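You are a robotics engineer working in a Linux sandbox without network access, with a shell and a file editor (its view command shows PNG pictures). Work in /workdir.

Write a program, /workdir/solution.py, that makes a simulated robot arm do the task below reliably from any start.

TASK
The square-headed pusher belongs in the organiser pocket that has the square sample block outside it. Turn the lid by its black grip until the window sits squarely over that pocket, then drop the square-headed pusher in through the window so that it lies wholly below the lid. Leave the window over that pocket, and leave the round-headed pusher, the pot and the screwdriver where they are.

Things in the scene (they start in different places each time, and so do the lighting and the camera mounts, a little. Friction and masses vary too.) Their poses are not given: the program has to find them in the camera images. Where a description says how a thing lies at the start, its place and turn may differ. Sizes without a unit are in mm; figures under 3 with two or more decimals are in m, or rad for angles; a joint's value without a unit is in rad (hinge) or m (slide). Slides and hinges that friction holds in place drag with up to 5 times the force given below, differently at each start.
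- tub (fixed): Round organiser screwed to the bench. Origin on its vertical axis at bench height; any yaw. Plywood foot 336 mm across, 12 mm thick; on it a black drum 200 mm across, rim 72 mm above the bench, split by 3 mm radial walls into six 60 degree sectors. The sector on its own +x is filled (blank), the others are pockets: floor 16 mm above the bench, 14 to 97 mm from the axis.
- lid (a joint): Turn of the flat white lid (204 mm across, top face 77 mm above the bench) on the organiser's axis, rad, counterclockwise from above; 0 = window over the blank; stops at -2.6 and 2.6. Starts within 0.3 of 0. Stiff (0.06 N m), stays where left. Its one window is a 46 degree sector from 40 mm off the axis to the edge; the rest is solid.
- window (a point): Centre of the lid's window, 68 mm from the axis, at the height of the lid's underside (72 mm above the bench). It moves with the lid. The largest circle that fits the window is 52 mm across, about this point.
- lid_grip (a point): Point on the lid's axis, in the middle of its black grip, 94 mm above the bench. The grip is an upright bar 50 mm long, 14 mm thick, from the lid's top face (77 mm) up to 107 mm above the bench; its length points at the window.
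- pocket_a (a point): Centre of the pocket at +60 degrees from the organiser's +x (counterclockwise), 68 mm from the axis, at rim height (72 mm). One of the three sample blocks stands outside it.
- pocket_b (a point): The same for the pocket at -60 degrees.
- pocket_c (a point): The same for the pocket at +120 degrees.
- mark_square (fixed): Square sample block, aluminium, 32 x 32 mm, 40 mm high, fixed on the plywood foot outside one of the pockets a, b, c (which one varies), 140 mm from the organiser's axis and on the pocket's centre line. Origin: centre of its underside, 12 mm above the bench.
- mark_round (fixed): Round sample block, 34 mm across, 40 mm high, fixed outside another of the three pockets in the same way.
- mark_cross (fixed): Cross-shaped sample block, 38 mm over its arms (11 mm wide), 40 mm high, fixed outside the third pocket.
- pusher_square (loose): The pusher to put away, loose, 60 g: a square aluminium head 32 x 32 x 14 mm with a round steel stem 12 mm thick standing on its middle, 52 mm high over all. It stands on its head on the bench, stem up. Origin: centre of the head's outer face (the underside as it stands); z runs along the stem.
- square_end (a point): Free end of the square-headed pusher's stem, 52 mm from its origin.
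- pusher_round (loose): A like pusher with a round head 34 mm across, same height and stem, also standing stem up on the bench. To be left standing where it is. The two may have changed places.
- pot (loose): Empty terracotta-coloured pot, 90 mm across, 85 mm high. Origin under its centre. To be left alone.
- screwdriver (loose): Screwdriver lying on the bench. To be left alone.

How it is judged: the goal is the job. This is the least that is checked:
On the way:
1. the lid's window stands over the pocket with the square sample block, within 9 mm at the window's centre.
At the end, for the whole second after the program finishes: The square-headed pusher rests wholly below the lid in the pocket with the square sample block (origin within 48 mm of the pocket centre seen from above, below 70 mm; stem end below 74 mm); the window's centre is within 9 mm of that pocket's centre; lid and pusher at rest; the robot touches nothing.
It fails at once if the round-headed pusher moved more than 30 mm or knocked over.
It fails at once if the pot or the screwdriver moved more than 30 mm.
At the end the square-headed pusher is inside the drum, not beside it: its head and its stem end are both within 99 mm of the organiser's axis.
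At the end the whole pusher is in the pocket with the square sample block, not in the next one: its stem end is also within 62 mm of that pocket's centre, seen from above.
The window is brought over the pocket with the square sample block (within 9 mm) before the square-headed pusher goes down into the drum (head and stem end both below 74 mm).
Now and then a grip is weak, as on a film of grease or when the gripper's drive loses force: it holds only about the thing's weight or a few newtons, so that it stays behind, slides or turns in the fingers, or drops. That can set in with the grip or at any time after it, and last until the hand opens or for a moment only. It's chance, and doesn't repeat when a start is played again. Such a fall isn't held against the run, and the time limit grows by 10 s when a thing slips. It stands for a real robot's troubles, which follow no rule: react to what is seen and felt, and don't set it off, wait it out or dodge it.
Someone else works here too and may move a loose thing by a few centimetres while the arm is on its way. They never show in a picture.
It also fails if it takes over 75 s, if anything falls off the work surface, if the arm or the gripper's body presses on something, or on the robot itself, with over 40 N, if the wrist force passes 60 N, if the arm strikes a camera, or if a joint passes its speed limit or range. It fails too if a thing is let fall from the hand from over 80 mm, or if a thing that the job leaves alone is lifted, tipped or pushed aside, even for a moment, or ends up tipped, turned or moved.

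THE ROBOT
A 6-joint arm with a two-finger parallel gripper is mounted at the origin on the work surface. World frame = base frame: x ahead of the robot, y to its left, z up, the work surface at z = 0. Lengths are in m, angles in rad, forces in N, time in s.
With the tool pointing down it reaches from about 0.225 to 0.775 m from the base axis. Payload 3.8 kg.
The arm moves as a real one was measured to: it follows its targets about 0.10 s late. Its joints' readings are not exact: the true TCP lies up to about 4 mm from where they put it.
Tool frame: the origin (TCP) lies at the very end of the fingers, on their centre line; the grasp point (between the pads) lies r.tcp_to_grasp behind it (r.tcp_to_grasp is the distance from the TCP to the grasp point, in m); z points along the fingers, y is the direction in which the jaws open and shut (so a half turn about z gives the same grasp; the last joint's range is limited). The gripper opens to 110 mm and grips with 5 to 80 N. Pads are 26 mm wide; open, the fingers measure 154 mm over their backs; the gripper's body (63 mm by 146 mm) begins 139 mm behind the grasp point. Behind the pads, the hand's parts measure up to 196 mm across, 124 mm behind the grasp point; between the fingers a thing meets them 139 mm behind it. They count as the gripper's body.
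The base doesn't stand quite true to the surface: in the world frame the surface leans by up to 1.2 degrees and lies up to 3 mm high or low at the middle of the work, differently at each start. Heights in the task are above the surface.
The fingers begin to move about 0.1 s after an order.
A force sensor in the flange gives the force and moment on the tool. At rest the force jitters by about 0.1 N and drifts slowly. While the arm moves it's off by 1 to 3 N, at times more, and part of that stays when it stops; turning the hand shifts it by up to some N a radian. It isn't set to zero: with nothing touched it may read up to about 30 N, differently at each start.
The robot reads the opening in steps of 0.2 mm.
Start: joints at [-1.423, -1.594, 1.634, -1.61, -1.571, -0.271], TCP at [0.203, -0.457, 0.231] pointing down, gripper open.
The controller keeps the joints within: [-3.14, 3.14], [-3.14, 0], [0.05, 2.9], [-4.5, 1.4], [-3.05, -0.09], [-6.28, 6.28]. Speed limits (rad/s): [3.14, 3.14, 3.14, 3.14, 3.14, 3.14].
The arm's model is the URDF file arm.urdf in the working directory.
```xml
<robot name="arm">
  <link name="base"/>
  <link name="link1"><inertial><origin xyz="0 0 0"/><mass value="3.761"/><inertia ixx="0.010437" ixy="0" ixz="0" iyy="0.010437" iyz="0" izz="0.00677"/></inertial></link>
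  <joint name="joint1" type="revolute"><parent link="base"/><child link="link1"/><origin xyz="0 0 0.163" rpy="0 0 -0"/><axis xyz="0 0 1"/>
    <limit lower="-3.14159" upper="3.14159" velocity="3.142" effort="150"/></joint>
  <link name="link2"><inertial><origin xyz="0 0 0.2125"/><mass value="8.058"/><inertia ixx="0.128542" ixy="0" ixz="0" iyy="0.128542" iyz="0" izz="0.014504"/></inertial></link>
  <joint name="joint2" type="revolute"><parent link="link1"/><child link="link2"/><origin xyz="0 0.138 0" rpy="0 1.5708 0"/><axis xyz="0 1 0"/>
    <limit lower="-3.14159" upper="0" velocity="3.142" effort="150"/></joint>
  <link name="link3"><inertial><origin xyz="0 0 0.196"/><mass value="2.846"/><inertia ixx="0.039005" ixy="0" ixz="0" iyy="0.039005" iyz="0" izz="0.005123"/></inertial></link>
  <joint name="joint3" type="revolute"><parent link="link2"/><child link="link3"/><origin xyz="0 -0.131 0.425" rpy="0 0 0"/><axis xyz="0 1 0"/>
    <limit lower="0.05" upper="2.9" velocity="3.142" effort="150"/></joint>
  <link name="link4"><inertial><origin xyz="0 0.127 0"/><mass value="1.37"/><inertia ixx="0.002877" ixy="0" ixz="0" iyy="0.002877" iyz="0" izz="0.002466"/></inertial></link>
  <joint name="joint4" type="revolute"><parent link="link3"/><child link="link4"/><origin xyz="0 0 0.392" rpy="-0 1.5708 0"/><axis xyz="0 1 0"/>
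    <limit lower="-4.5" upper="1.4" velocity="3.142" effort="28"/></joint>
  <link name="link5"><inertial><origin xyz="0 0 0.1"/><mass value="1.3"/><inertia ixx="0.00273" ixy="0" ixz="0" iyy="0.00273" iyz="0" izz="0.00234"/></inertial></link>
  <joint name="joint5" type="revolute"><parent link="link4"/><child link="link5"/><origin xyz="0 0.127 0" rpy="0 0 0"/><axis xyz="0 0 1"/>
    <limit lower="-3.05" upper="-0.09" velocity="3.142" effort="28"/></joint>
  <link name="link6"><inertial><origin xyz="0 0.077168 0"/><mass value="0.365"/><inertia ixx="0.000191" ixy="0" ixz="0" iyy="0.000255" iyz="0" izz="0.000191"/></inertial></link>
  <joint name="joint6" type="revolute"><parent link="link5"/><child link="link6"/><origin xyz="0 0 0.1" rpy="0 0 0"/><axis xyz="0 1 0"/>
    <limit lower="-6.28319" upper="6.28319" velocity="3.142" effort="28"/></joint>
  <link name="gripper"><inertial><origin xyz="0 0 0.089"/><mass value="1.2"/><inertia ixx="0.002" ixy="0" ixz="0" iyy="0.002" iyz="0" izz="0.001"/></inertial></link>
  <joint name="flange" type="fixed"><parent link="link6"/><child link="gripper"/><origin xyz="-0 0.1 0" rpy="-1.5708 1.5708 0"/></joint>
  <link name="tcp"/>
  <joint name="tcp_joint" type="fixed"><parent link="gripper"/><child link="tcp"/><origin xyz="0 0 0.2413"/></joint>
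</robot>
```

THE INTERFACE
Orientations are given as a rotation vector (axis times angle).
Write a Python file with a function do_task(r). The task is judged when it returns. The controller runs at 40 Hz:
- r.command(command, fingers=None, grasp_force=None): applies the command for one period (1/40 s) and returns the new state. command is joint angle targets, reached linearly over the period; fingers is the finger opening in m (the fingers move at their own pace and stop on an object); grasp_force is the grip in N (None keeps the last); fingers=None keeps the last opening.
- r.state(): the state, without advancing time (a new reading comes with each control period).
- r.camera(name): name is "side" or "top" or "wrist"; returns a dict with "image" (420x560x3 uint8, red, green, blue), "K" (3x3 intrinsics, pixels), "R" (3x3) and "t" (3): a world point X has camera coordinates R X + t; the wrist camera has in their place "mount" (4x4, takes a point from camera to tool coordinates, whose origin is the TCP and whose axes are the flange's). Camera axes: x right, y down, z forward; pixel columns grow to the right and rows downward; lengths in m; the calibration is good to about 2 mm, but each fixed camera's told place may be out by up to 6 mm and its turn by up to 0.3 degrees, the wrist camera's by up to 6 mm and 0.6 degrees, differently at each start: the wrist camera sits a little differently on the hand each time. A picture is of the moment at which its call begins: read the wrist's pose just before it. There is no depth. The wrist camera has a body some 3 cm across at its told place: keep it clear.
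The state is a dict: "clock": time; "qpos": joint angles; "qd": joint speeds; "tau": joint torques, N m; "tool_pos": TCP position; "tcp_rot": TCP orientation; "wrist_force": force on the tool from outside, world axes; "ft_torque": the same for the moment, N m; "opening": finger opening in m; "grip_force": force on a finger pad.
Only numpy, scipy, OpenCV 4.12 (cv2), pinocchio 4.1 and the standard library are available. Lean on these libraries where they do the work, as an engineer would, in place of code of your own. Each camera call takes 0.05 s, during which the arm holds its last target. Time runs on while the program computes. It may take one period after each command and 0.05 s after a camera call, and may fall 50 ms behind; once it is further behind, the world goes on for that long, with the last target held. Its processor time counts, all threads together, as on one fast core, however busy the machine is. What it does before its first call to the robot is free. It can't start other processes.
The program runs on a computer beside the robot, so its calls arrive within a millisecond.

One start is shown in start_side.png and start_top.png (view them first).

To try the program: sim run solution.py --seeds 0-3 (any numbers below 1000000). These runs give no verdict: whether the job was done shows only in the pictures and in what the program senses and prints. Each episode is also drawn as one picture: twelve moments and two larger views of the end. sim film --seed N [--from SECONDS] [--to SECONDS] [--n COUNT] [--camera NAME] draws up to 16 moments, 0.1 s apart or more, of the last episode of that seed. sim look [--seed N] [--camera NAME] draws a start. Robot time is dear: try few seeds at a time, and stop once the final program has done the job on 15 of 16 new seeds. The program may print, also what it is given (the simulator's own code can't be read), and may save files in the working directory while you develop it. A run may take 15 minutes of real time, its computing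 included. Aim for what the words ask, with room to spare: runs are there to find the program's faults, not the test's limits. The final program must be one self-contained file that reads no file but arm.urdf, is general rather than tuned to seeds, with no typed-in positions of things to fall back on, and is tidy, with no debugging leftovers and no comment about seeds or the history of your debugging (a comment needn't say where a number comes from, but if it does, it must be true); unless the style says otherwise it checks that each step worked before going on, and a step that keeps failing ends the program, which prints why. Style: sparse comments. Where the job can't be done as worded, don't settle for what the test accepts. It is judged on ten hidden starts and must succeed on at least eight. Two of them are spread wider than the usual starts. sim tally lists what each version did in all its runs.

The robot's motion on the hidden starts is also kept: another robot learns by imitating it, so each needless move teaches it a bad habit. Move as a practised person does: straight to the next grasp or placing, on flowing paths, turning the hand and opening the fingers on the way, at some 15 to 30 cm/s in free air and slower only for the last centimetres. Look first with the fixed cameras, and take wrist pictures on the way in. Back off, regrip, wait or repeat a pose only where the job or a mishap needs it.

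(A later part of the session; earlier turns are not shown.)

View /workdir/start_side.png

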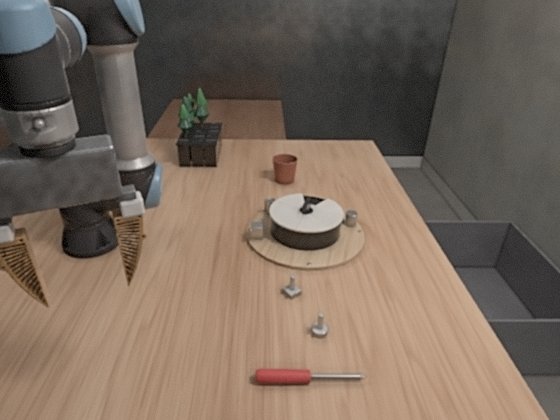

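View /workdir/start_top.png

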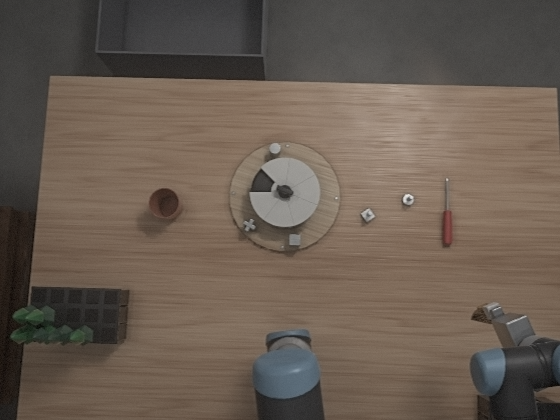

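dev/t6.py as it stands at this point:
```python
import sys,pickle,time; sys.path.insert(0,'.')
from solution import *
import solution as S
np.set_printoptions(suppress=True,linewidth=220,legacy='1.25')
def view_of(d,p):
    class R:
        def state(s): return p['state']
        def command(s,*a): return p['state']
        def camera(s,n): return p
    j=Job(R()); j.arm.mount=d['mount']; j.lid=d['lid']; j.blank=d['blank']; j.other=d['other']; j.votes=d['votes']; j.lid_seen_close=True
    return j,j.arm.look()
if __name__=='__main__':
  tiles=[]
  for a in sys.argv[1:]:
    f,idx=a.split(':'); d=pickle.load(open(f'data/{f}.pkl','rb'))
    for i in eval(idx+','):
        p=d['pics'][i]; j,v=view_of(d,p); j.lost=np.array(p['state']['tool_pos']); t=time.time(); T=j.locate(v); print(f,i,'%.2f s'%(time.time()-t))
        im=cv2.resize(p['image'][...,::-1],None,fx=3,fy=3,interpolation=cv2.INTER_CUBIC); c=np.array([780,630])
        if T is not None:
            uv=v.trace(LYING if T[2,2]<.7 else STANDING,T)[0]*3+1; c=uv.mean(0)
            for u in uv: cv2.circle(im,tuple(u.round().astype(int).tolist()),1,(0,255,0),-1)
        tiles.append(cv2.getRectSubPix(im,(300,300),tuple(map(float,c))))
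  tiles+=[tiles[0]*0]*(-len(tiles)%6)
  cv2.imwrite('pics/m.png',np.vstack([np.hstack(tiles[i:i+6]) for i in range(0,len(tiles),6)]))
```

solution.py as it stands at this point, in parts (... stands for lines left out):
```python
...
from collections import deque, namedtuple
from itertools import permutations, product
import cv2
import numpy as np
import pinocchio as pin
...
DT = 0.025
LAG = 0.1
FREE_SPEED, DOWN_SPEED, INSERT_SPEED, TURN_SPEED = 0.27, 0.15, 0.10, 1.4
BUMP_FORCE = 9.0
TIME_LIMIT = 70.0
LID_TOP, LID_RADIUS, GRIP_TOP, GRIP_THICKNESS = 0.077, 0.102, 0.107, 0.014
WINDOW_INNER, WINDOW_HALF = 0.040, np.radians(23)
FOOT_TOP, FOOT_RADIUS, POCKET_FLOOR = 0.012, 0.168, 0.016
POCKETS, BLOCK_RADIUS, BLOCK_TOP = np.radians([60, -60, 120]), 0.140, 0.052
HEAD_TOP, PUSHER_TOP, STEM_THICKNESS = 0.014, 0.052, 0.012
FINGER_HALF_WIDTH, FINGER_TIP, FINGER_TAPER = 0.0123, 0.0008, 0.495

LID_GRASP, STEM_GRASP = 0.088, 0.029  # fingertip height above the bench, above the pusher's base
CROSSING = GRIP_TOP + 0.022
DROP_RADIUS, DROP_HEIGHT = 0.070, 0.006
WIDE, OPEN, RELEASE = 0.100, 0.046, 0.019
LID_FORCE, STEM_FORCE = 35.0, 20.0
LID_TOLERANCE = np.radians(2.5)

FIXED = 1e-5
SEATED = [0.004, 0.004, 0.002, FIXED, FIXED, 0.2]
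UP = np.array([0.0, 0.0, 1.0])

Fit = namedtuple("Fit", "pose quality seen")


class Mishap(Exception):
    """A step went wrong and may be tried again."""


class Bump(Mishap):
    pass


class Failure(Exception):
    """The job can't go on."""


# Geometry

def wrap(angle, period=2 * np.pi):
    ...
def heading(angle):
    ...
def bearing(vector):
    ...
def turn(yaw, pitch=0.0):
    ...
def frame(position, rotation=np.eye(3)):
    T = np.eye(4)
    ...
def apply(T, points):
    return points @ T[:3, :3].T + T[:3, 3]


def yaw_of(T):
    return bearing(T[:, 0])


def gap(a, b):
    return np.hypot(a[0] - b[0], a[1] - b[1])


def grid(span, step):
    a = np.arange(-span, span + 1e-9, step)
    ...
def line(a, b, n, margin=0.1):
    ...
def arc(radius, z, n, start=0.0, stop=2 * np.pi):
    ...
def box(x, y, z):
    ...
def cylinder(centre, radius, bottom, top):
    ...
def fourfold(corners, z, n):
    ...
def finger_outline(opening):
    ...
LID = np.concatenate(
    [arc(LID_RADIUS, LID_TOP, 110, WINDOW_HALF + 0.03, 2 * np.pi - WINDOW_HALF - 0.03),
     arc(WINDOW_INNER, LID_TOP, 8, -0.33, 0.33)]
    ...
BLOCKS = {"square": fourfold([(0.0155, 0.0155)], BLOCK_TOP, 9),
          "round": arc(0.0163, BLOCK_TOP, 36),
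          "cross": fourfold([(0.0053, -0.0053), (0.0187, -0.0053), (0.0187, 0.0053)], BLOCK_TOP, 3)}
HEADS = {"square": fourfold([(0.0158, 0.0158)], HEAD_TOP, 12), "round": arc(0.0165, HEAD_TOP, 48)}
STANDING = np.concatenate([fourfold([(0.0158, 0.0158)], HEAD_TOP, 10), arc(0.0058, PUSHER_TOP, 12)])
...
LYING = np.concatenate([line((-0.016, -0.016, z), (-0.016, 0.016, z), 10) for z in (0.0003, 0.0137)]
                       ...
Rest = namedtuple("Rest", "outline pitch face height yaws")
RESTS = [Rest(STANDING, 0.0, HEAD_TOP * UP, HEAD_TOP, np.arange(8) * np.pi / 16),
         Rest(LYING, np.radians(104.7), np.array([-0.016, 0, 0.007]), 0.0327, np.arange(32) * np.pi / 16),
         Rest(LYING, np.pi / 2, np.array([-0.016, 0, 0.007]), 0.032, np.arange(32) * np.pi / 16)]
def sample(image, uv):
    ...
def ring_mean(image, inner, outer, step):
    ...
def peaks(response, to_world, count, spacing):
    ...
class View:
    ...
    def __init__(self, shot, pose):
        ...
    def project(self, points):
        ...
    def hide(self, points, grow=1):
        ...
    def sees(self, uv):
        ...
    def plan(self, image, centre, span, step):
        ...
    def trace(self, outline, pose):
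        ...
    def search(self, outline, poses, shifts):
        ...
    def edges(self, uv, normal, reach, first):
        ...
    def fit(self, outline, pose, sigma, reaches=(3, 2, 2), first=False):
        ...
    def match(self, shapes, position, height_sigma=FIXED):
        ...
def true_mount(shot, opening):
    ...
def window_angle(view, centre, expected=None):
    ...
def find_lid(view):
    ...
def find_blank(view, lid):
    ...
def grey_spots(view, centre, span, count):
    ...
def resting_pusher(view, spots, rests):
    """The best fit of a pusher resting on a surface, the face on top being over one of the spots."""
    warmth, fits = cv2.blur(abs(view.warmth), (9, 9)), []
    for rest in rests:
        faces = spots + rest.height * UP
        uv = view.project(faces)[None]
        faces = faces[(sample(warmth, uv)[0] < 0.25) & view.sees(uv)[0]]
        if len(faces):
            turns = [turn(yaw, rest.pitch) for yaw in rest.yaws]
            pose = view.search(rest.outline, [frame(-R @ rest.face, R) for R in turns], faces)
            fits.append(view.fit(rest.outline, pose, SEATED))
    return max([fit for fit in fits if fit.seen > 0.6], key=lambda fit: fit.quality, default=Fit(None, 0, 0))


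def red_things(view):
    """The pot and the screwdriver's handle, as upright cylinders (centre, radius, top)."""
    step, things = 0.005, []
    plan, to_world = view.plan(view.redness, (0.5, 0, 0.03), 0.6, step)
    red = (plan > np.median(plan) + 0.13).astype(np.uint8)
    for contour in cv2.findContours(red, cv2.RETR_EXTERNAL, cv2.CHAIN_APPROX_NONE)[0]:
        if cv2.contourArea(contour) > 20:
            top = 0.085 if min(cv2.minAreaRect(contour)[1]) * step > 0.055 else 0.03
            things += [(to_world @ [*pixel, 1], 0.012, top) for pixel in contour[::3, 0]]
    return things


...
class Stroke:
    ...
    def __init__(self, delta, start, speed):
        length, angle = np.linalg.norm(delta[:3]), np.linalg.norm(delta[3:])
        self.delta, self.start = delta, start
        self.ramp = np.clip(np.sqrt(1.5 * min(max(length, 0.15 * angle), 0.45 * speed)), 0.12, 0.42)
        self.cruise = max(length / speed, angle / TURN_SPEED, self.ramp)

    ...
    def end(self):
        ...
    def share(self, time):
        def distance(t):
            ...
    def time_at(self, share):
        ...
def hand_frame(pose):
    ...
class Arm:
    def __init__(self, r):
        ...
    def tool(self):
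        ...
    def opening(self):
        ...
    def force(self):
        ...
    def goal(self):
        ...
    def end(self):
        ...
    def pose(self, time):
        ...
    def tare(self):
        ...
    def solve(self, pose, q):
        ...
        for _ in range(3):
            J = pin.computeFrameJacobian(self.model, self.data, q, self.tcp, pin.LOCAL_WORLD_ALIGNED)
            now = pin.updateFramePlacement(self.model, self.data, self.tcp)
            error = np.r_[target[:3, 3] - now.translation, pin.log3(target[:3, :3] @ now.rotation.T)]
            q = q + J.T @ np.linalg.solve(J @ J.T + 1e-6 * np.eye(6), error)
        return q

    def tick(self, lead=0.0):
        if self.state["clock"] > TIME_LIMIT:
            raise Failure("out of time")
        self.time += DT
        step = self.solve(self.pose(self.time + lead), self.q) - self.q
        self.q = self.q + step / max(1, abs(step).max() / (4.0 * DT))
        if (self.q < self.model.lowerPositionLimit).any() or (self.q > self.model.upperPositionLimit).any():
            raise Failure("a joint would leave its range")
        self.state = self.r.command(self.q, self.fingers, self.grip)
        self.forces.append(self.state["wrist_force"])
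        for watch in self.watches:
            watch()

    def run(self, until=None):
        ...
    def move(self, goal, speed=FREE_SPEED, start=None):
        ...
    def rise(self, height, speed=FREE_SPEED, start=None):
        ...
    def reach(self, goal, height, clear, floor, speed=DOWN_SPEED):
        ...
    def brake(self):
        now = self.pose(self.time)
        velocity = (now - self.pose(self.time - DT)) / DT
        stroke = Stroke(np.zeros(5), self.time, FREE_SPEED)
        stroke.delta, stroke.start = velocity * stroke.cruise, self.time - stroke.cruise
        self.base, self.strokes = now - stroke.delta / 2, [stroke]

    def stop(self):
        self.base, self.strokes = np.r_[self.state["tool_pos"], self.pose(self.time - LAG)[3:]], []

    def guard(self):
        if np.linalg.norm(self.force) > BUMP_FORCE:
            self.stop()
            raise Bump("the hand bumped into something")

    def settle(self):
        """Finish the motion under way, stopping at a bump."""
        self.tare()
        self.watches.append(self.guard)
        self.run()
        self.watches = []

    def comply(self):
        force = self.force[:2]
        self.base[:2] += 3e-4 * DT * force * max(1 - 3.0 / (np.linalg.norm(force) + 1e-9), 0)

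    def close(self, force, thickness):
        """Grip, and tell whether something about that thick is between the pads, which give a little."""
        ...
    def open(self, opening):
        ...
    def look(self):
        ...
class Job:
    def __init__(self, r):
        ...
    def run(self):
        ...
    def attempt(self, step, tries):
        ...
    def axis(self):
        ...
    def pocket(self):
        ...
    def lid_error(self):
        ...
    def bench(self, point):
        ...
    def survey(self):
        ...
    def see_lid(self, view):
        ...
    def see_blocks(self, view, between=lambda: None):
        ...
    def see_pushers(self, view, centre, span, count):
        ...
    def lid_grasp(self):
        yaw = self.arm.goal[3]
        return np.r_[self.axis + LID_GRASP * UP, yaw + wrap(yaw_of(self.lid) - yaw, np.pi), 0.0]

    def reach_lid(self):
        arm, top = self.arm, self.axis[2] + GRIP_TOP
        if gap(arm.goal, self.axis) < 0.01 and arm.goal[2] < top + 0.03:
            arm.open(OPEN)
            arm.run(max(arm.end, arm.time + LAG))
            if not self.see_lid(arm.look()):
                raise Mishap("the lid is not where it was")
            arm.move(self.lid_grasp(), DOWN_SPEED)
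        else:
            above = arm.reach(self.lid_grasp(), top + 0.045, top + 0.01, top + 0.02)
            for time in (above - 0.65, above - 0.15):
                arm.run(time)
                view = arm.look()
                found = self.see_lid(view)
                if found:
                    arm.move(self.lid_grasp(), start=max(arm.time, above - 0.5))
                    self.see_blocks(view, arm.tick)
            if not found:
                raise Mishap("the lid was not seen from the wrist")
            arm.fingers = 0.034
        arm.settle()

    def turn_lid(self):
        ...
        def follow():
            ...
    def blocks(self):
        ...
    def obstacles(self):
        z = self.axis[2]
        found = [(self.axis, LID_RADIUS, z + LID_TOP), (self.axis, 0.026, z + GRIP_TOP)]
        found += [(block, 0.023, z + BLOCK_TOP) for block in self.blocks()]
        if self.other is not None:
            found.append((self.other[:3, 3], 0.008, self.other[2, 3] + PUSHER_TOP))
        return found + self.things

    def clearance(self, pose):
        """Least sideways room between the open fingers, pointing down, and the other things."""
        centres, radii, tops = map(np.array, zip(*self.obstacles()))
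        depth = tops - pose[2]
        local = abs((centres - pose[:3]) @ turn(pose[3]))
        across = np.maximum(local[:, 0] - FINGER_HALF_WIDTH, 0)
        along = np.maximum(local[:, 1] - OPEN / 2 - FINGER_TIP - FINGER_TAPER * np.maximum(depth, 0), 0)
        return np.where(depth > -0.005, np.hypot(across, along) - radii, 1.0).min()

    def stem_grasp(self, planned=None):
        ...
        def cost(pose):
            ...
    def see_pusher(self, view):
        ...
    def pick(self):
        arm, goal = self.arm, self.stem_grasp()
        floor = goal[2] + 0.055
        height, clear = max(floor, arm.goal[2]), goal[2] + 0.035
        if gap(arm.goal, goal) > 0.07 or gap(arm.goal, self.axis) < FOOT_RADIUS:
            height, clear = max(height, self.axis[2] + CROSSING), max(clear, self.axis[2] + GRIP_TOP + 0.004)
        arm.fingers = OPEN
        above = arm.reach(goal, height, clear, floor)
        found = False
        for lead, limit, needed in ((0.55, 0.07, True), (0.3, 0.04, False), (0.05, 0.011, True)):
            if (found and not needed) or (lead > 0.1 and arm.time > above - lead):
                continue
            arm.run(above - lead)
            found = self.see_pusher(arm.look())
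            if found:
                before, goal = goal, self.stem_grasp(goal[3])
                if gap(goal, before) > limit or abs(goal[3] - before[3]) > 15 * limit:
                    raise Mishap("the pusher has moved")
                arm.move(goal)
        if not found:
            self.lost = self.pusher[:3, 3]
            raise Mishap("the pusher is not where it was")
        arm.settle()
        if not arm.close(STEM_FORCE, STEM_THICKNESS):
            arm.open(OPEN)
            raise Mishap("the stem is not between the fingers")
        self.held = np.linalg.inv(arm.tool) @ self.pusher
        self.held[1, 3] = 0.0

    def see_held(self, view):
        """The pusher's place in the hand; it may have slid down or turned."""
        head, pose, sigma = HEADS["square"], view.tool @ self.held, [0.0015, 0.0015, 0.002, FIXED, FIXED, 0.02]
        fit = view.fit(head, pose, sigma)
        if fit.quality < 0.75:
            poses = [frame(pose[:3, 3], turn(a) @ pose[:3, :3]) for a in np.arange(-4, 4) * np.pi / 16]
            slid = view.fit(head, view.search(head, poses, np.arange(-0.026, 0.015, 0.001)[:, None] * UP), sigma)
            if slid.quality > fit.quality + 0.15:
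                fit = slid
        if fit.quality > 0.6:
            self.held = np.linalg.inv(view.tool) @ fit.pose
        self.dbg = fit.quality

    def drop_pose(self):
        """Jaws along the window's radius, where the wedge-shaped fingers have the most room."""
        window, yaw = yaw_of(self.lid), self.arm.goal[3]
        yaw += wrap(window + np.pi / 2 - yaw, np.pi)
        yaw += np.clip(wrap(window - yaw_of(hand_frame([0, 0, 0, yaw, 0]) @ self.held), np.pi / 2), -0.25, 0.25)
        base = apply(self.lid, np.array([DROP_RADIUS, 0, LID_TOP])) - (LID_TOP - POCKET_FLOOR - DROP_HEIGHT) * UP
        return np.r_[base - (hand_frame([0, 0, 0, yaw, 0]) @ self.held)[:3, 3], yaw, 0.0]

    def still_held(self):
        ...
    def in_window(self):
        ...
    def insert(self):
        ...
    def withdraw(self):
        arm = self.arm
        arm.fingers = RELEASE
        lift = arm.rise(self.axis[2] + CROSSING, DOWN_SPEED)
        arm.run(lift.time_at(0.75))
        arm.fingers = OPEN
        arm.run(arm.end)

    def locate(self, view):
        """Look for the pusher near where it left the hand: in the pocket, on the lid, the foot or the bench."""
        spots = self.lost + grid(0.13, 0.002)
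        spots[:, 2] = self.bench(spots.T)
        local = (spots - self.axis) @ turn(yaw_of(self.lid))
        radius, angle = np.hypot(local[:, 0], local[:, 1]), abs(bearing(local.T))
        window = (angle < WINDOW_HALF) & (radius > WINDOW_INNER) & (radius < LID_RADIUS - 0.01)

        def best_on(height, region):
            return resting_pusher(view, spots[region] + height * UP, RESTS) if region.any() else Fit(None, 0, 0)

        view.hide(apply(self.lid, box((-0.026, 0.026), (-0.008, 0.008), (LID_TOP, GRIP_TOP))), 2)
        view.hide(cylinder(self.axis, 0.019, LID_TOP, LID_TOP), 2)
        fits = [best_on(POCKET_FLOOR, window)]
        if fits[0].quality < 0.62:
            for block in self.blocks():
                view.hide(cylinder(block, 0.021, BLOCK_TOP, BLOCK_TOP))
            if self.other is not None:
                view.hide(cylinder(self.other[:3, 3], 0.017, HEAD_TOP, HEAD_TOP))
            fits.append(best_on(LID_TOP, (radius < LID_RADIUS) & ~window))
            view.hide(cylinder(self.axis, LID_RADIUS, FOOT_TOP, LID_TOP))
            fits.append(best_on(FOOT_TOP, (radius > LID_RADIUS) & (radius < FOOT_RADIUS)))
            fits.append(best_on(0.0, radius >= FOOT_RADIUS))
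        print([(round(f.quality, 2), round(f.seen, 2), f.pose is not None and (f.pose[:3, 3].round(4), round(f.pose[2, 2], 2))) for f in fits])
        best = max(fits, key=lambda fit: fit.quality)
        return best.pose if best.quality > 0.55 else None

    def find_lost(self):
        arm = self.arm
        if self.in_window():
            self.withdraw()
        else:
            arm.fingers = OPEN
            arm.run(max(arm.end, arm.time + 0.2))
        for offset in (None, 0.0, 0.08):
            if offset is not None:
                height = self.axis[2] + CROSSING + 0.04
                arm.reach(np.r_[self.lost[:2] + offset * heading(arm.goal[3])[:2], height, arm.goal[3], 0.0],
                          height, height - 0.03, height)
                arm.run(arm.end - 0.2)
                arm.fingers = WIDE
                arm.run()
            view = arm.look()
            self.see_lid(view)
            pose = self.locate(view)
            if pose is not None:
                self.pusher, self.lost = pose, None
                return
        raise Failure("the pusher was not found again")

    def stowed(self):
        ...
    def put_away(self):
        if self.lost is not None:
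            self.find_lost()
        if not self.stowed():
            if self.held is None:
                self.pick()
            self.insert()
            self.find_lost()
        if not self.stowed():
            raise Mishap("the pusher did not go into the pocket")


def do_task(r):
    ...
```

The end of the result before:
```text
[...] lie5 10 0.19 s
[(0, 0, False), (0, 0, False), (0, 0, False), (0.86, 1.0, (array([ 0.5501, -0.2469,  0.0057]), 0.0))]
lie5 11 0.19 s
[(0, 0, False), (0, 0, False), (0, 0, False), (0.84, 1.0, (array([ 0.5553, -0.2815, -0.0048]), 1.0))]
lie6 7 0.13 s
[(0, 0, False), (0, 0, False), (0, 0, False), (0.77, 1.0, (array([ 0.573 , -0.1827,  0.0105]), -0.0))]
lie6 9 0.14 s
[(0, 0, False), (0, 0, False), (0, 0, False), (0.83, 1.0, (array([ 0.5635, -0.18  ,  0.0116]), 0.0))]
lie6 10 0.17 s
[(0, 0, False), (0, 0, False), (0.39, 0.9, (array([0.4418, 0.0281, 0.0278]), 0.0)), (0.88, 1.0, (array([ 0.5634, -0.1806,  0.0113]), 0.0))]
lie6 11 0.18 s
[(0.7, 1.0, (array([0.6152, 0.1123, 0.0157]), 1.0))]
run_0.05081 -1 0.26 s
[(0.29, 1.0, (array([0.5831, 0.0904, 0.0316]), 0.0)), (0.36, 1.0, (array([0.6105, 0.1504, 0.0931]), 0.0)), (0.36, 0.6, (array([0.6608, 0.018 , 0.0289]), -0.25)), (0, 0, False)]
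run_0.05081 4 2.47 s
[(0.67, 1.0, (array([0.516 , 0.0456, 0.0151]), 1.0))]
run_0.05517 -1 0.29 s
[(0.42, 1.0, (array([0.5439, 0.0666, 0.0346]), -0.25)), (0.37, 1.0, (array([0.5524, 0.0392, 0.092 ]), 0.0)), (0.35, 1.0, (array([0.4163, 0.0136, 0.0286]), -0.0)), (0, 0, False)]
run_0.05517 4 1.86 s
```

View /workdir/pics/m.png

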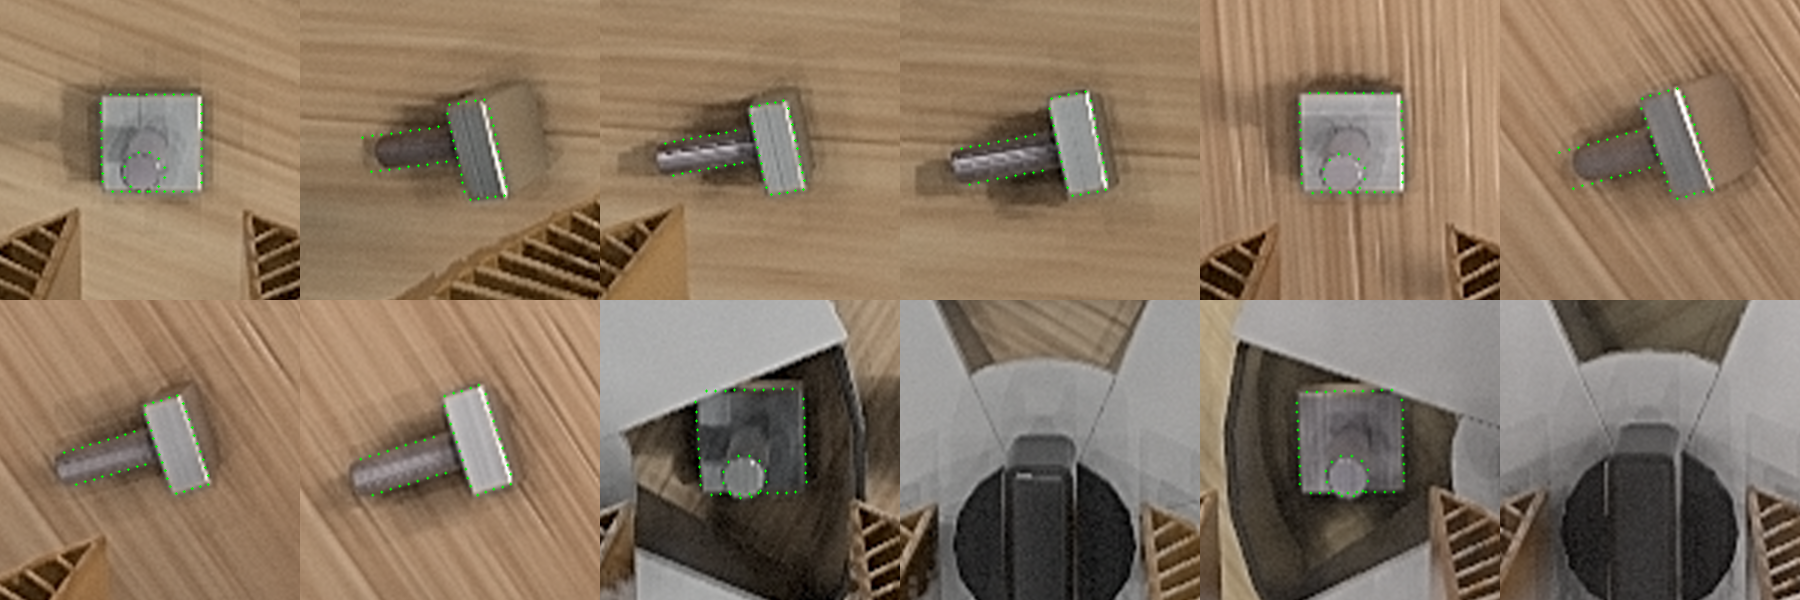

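```bash
cd /workdir; python3 - <<'E'
s=open('solution.py').read()
def rep(a,b):
    global s
    assert s.count(a)==1,a
    s=s.replace(a,b)
def between(a,b,new):
    global s
    i=s.index(a); j=s.index(b,i); s=s[:i]+new+s[j:]
rep('''    warmth, fits = cv2.blur(abs(view.warmth), (9, 9)), []
''','''    relief = abs(view.light - cv2.blur(view.light, (15, 15))) / view.light
    likely = ((cv2.blur(abs(view.warmth), (9, 9)) < 0.25) & (cv2.blur(relief, (25, 25)) > 0.025)) * view.clear
    best = Fit(None, 0.0, 0.0)
''')
between("        uv = view.project(faces)[None]","def red_things",'''        faces = faces[sample(likely, view.project(faces)[None])[0] > 0]
        if len(faces):
            turns = [turn(yaw, rest.pitch) for yaw in rest.yaws]
            pose = view.search(rest.outline, [frame(-R @ rest.face, R) for R in turns], faces)
            fit = view.fit(rest.outline, pose, SEATED)
            if fit.seen > 0.6 and fit.quality > best.quality:
                best = fit
        if rest.outline is STANDING and best.quality > SURE:
            break
    return best


''')
rep("if fits[0].quality < 0.62:","if fits[0].quality < SURE:")
rep("FIXED = 1e-5\n","SURE = 0.62\nFIXED = 1e-5\n")
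rep("def gap(a, b):","def is_lying(pusher):\n    return pusher[2, 2] < 0.7\n\n\ndef gap(a, b):")
rep("def grid(",'''def segment_distance(points, a, b):
    along = np.clip((points - a) @ (b - a) / np.sum((b - a) ** 2), 0, 1)
    return np.linalg.norm(points - a - along[:, None] * (b - a), axis=1).min()


def grid(''')
rep("np.linalg.norm(delta[3:])","np.hypot(delta[3], 1.7 * delta[4])")
rep("DROP_RADIUS, DROP_HEIGHT = 0.070, 0.006\n","DROP_RADIUS, DROP_HEIGHT = 0.070, 0.006\nLEAN = np.radians(60)\n")
rep('''    def tick(self''','''    def nearest_yaw(self, yaw, period):
        """The equivalent yaw closest to the hand's that the last joint can reach."""
        change = wrap(yaw - self.goal[3], period)
        last_joint = self.q[5] - (self.goal[3] + change - self.pose(self.time)[3])
        return self.goal[3] + change + (np.sign(last_joint) * period if abs(last_joint) > 5.3 else 0.0)

    def room(self, waypoints):
        """The arm's least room from itself and from things on the bench along a path; negative if out of reach."""
        q, least = self.q, np.inf
        hand = np.r_[box((-0.035, 0, 0.035), (-0.075, 0, 0.075), (-0.14, -0.2, -0.24)), [1.15 * self.mount[:3, 3]]]
        for a, b in zip([self.pose(self.time)] + waypoints, waypoints):
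            for pose in np.linspace(a, b, 12):
                q = self.solve(pose, q)
                pin.framesForwardKinematics(self.model, self.data, q)
                margin = np.minimum(q - self.model.lowerPositionLimit, self.model.upperPositionLimit - q)
                if np.linalg.norm(self.data.oMf[self.tcp].translation - pose[:3]) > 1e-3 or margin.min() < 0.35:
                    return -1.0
            _, shoulder, elbow, *wrist = (joint.translation.copy() for joint in list(self.data.oMi)[1:])
            parts = apply(hand_frame(b), hand)
            upper_end = self.data.oMi[2].act(0.425 * UP)
            least = min(least, min(joint[2] for joint in wrist) - 0.14,
                        segment_distance(parts, elbow, wrist[0]) - 0.05,
                        segment_distance(parts, wrist[0], wrist[1]) - 0.05,
                        segment_distance(np.r_[parts, wrist], shoulder, upper_end) - 0.12,
                        segment_distance(np.r_[parts, wrist], 0 * UP, 0.22 * UP) - 0.14)
        return least

    def tick(self''')
rep('''        yaw = self.arm.goal[3]
        return np.r_[self.axis + LID_GRASP * UP, yaw + wrap(yaw_of(self.lid) - yaw, np.pi), 0.0]''','''        return np.r_[self.axis + LID_GRASP * UP, self.arm.nearest_yaw(yaw_of(self.lid), np.pi), 0.0]''')
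between("    def clearance(","    def see_held",'''    def clearance(self, pose, opening):
        """Least sideways room between the fingers, pointing down, and the other things."""
        centres, radii, tops = map(np.array, zip(*self.obstacles()))
        depth = tops - pose[2]
        local = abs((centres - pose[:3]) @ turn(pose[3]))
        across = np.maximum(local[:, 0] - FINGER_HALF_WIDTH, 0)
        along = np.maximum(local[:, 1] - opening / 2 - FINGER_TIP - FINGER_TAPER * np.maximum(depth, 0), 0)
        return np.where(depth > 0, np.hypot(across, along) - radii, 1.0).min()

    def stem_grasp(self, replanning=False):
        """The hand's pose for gripping the stem, and the opening to go in with."""
        arm, pusher = self.arm, self.pusher
        if is_lying(pusher):
            point = apply(pusher, 0.035 * UP)
            point[2] = max(point[2] - 0.009, apply(pusher, np.array([0.016, 0, HEAD_TOP]))[2] + 0.0035)
            square, period, skews = bearing(-pusher[:3, 2]), 2 * np.pi, (0, -0.25, 0.25)
        else:
            point = apply(pusher, STEM_GRASP * UP)
            square, period, skews = yaw_of(pusher), np.pi, np.arange(12) * np.pi / 12

        def cost(grasp):
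            pose, opening = grasp
            turning = abs(pose[3] - arm.goal[3])
            if not replanning:
                turning += 0.9 * abs(wrap(self.pocket + np.pi / 2 - pose[3], np.pi))
            crowding = 600 * max(0.009 - self.clearance(pose, opening), 0) + 60 * (OPEN - opening)
            return turning + 8 * abs(wrap(pose[3] - square, np.pi / 2)) + crowding

        poses = [np.r_[point, arm.nearest_yaw(square + skew, period), 0.0] for skew in skews]
        best = min(product(poses, (OPEN, 0.034, 0.022)), key=cost)
        if self.clearance(*best) < 0:
            raise Failure("there is no room for the fingers round the pusher")
        return best

    def see_pusher(self, view):
        """Follow the pusher, wherever and however it rests."""
        position, lying = self.pusher[:3, 3], is_lying(self.pusher)
        if not lying and gap(position, self.axis) > FOOT_RADIUS + 0.012:
            return self.see_pushers(view, position, 0.1, 2)
        outline = LYING if lying else STANDING
        poses = [frame(position, turn(a) @ self.pusher[:3, :3]) for a in (-0.15, 0, 0.15)]
        fit = view.fit(outline, view.search(outline, poses, grid(0.012, 0.0015)), SEATED)
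        found = fit.seen > 0.6 and fit.quality > 0.55
        if found:
            self.pusher = fit.pose
        return found

    def pick(self):
        arm, z = self.arm, self.axis[2]
        goal, opening = self.stem_grasp()
        floor = max(goal[2], self.bench(goal) + STEM_GRASP) + 0.055
        if gap(goal, self.axis) < FOOT_RADIUS:
            floor = max(floor, z + GRIP_TOP + 0.008)
        height, clear = max(floor, arm.goal[2]), floor - 0.018
        if gap(arm.goal, goal) > 0.07 or gap(arm.goal, self.axis) < FOOT_RADIUS:
            height, clear = max(height, z + CROSSING), max(clear, z + GRIP_TOP + 0.004)
        arm.fingers = OPEN
        above = arm.reach(goal, height, clear, floor)
        found = False
        for lead, limit, needed in ((0.55, 0.07, True), (0.3, 0.04, False), (0.05, 0.011, True)):
            if (found and not needed) or (lead > 0.1 and arm.time > above - lead):
                continue
            arm.run(above - lead)
            found = self.see_pusher(arm.look())
            if found:
                before, (goal, opening) = goal, self.stem_grasp(replanning=True)
                if gap(goal, before) > limit or abs(goal[3] - before[3]) > 15 * limit:
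                    raise Mishap("the pusher has moved")
                arm.move(goal)
        if not found:
            self.lost = self.pusher[:3, 3]
            raise Mishap("the pusher is not where it was")
        arm.fingers = opening
        arm.settle(lambda: arm.tool[2, 3] < goal[2] + 0.005)
        if not arm.close(STEM_FORCE, STEM_THICKNESS):
            arm.open(opening)
            raise Mishap("the stem is not between the fingers")
        self.held = np.linalg.inv(arm.tool) @ self.pusher
        self.held[1, 3] = 0.0
        if is_lying(self.pusher):
            # Closing lines the stem up with the pads.
            self.held[:3, :3] = turn(np.pi - bearing(self.held[:, 2])) @ self.held[:3, :3]

''')
between("    def settle(self)","    def comply",'''    def settle(self, arrived=lambda: False):
        """Finish the motion under way, stopping at a touch; that is a mishap unless the hand has arrived."""
        self.tare()
        while self.time < self.end:
            self.tick()
            if np.linalg.norm(self.force) > BUMP_FORCE:
                self.base, self.strokes = np.r_[self.state["tool_pos"], self.pose(self.time - LAG)[3:]], []
                if not arrived():
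                    raise Mishap("the hand bumped into something")
        self.watches = []

''')
between("    def stop(self)","    def settle","")
between("class Bump","class Failure","")
between("        try:\n            arm.settle()","    def locate",'''        arm.settle(self.in_window)
        self.let_go()

    def tipping_pose(self, yaw):
        head = apply(hand_frame([0, 0, 0, yaw, LEAN]) @ self.held, HEAD_TOP / 2 * UP)
        window = apply(self.lid, np.array([DROP_RADIUS, 0, LID_TOP]))
        return np.r_[window[:2] - head[:2], window[2] + FINGER_HALF_WIDTH * np.sin(LEAN) + 0.008, yaw, LEAN]

    def tip_in(self):
        """For a pusher picked up lying: lean the hand until the head hangs down into the window."""
        arm, window, height = self.arm, yaw_of(self.lid), self.axis[2] + GRIP_TOP + 0.04
        arm.watches = [self.still_held]
        arm.run(arm.rise(height).start + 0.1)
        choices = []
        for angle in window + np.arange(12) * np.pi / 6:
            goal = self.tipping_pose(arm.nearest_yaw(angle, 2 * np.pi))
            over = np.r_[goal[:2], height, goal[3], arm.goal[4]]
            room = arm.room([arm.goal, over, goal])
            if room > 0.005:
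                skew = abs(wrap(angle - window, np.pi / 2))
                choices.append((0.4 * abs(goal[3] - arm.goal[3]) + 2 * skew + 100 * max(0.035 - room, 0), over))
            arm.tick()
        if not choices:
            raise Failure("the hand can't lean over the window")
        over = min(choices, key=lambda choice: choice[0])[1]
        above = arm.reach(over, height, height - 0.025, height)
        arm.move(np.r_[over[:4], LEAN], start=max(above - 0.6, arm.time))
        arm.run(arm.end - 0.1)
        if not self.see_lid(arm.look()):
            raise Mishap("the lid was not seen on the way in")
        goal = self.tipping_pose(over[3])
        arm.move(np.r_[goal[:2], height, goal[3:]])
        arm.move(goal, INSERT_SPEED)
        arm.settle(lambda: arm.tool[2, 3] < goal[2] + 0.006)
        self.let_go()

    def let_go(self):
        arm = self.arm
        self.lost, self.held = (arm.tool @ self.held)[:3, 3], None
        arm.open(RELEASE)

    def withdraw(self):
        arm = self.arm
        arm.fingers = RELEASE
        height = max(arm.goal[2], self.axis[2] + CROSSING)
        lift = arm.move(np.r_[arm.goal[:2], height, arm.goal[3], 0.0], DOWN_SPEED)
        arm.run(lift.time_at(0.75))
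        arm.fingers = OPEN
        arm.run()

''')
rep("        if self.in_window():\n            self.withdraw()","        if self.in_window() or abs(arm.goal[4]) > 0.01:\n            self.withdraw()")
rep("arm.run(max(arm.end, arm.time + 0.2))","arm.run(max(arm.end, arm.time + 0.45))  # a fallen pusher rocks for a moment")
rep("            self.insert()\n","            self.tip_in() if is_lying(self.pusher) else self.insert()\n".replace("self.tip_in() if is_lying(self.pusher) else self.insert()","if is_lying(self.pusher):\n                self.tip_in()\n            else:\n                self.insert()"))
rep('''        window, yaw = yaw_of(self.lid), self.arm.goal[3]
        yaw += wrap(window + np.pi / 2 - yaw, np.pi)
''','''        window = yaw_of(self.lid)
        yaw = self.arm.nearest_yaw(window + np.pi / 2, np.pi)
''')
open('solution.py','w').write(s)
E
python3 dev/t6.py lie5:7,9,10,11 lie6:7,9,10,11 run_0.05081:-1,4 run_0.05517:-1,4 | cut -c1-150
cat > dev/t7.py <<'E'
import sys,pickle,time; sys.path.insert(0,'.')
from solution import *
d=pickle.load(open('data/lie5.pkl','rb')); p=d['pics'][-1]
class R:
    def state(s): return p['state']
a=Arm(R()); a.mount=d['mount']
for x,y in((.36,.1),(.45,.25),(.5,0),(.62,.1),(.7,.2),(.74,.25)):
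    t=time.time(); print(x,y,[int(1000*a.room([a.goal,np.r_[x,y,.147,a.nearest_yaw(w,2*np.pi),0],np.r_[x,y,.096,a.nearest_yaw(w,2*np.pi),LEAN]])) for w in np.arange(12)*np.pi/6],round((time.time()-t)/12,3))
E
python3 dev/t7.py
```

```text
[(0, 0, False), (0, 0, False), (0, 0, False), (0.76, 1.0, (array([ 0.5613, -0.3394, -0.0118]), 1.0))]
lie5 7 0.05 s
[(0, 0, False), (0, 0, False), (0, 0, False), (0.74, 1.0, (array([ 0.5524, -0.256 ,  0.0056]), -0.0))]
lie5 9 0.11 s
[(0, 0, False), (0, 0, False), (0, 0, False), (0.87, 1.0, (array([ 0.55  , -0.2466,  0.006 ]), 0.0))]
lie5 10 0.16 s
[(0, 0, False), (0, 0, False), (0, 0, False), (0.86, 1.0, (array([ 0.5501, -0.2469,  0.0057]), 0.0))]
lie5 11 0.13 s
[(0, 0, False), (0, 0, False), (0, 0, False), (0.84, 1.0, (array([ 0.5553, -0.2815, -0.0048]), 1.0))]
lie6 7 0.03 s
[(0, 0, False), (0, 0, False), (0, 0, False), (0.77, 1.0, (array([ 0.573 , -0.1827,  0.0105]), -0.0))]
lie6 9 0.10 s
[(0, 0, False), (0, 0, False), (0, 0, False), (0.83, 1.0, (array([ 0.5635, -0.18  ,  0.0116]), 0.0))]
lie6 10 0.13 s
[(0, 0, False), (0, 0, False), (0.39, 0.9, (array([0.4418, 0.0281, 0.0278]), 0.0)), (0.88, 1.0, (array([ 0.5634, -0.1806,  0.0113]), 0.0))]
lie6 11 0.16 s
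[(0.7, 1.0, (array([0.6152, 0.1123, 0.0157]), 1.0))]
run_0.05081 -1 0.04 s
[(0.27, 1.0, (array([0.5962, 0.0791, 0.0347]), -0.25)), (0.36, 1.0, (array([0.6105, 0.1504, 0.0931]), 0.0)), (0.5, 0.69, (array([ 0.5499, -0.0315,  0.
run_0.05081 4 0.69 s
[(0.67, 1.0, (array([0.516 , 0.0456, 0.0151]), 1.0))]
run_0.05517 -1 0.04 s
[(0.42, 1.0, (array([0.5439, 0.0666, 0.0346]), -0.25)), (0.37, 1.0, (array([0.5524, 0.0392, 0.092 ]), 0.0)), (0.35, 1.0, (array([0.4163, 0.0136, 0.028
run_0.05517 4 0.66 s
0.36 0.1 [35, 30, 13, -13, 0, -1000, -1000, -1000, -1000, 37, 37, 37] 0.014
0.45 0.25 [37, 35, 22, -5, -1, -7, -1000, -1000, -1000, 37, 37, 37] 0.015
0.5 0 [35, 23, -4, -4, -7, -1000, -1000, -1000, 37, 37, 37, 37] 0.017
0.62 0.1 [-1000, -1000, 3, -13, -14, 8, 37, 37, 37, 37, 37, -1000] 0.016
0.7 0.2 [-1000, -1000, -1000, -16, -18, 1, 37, 37, 37, 37, 37, -1000] 0.013
0.74 0.25 [-1000, -1000, -1000, -1000, -17, 0, 37, -1000, 37, 37, -1000, -1000] 0.012
```

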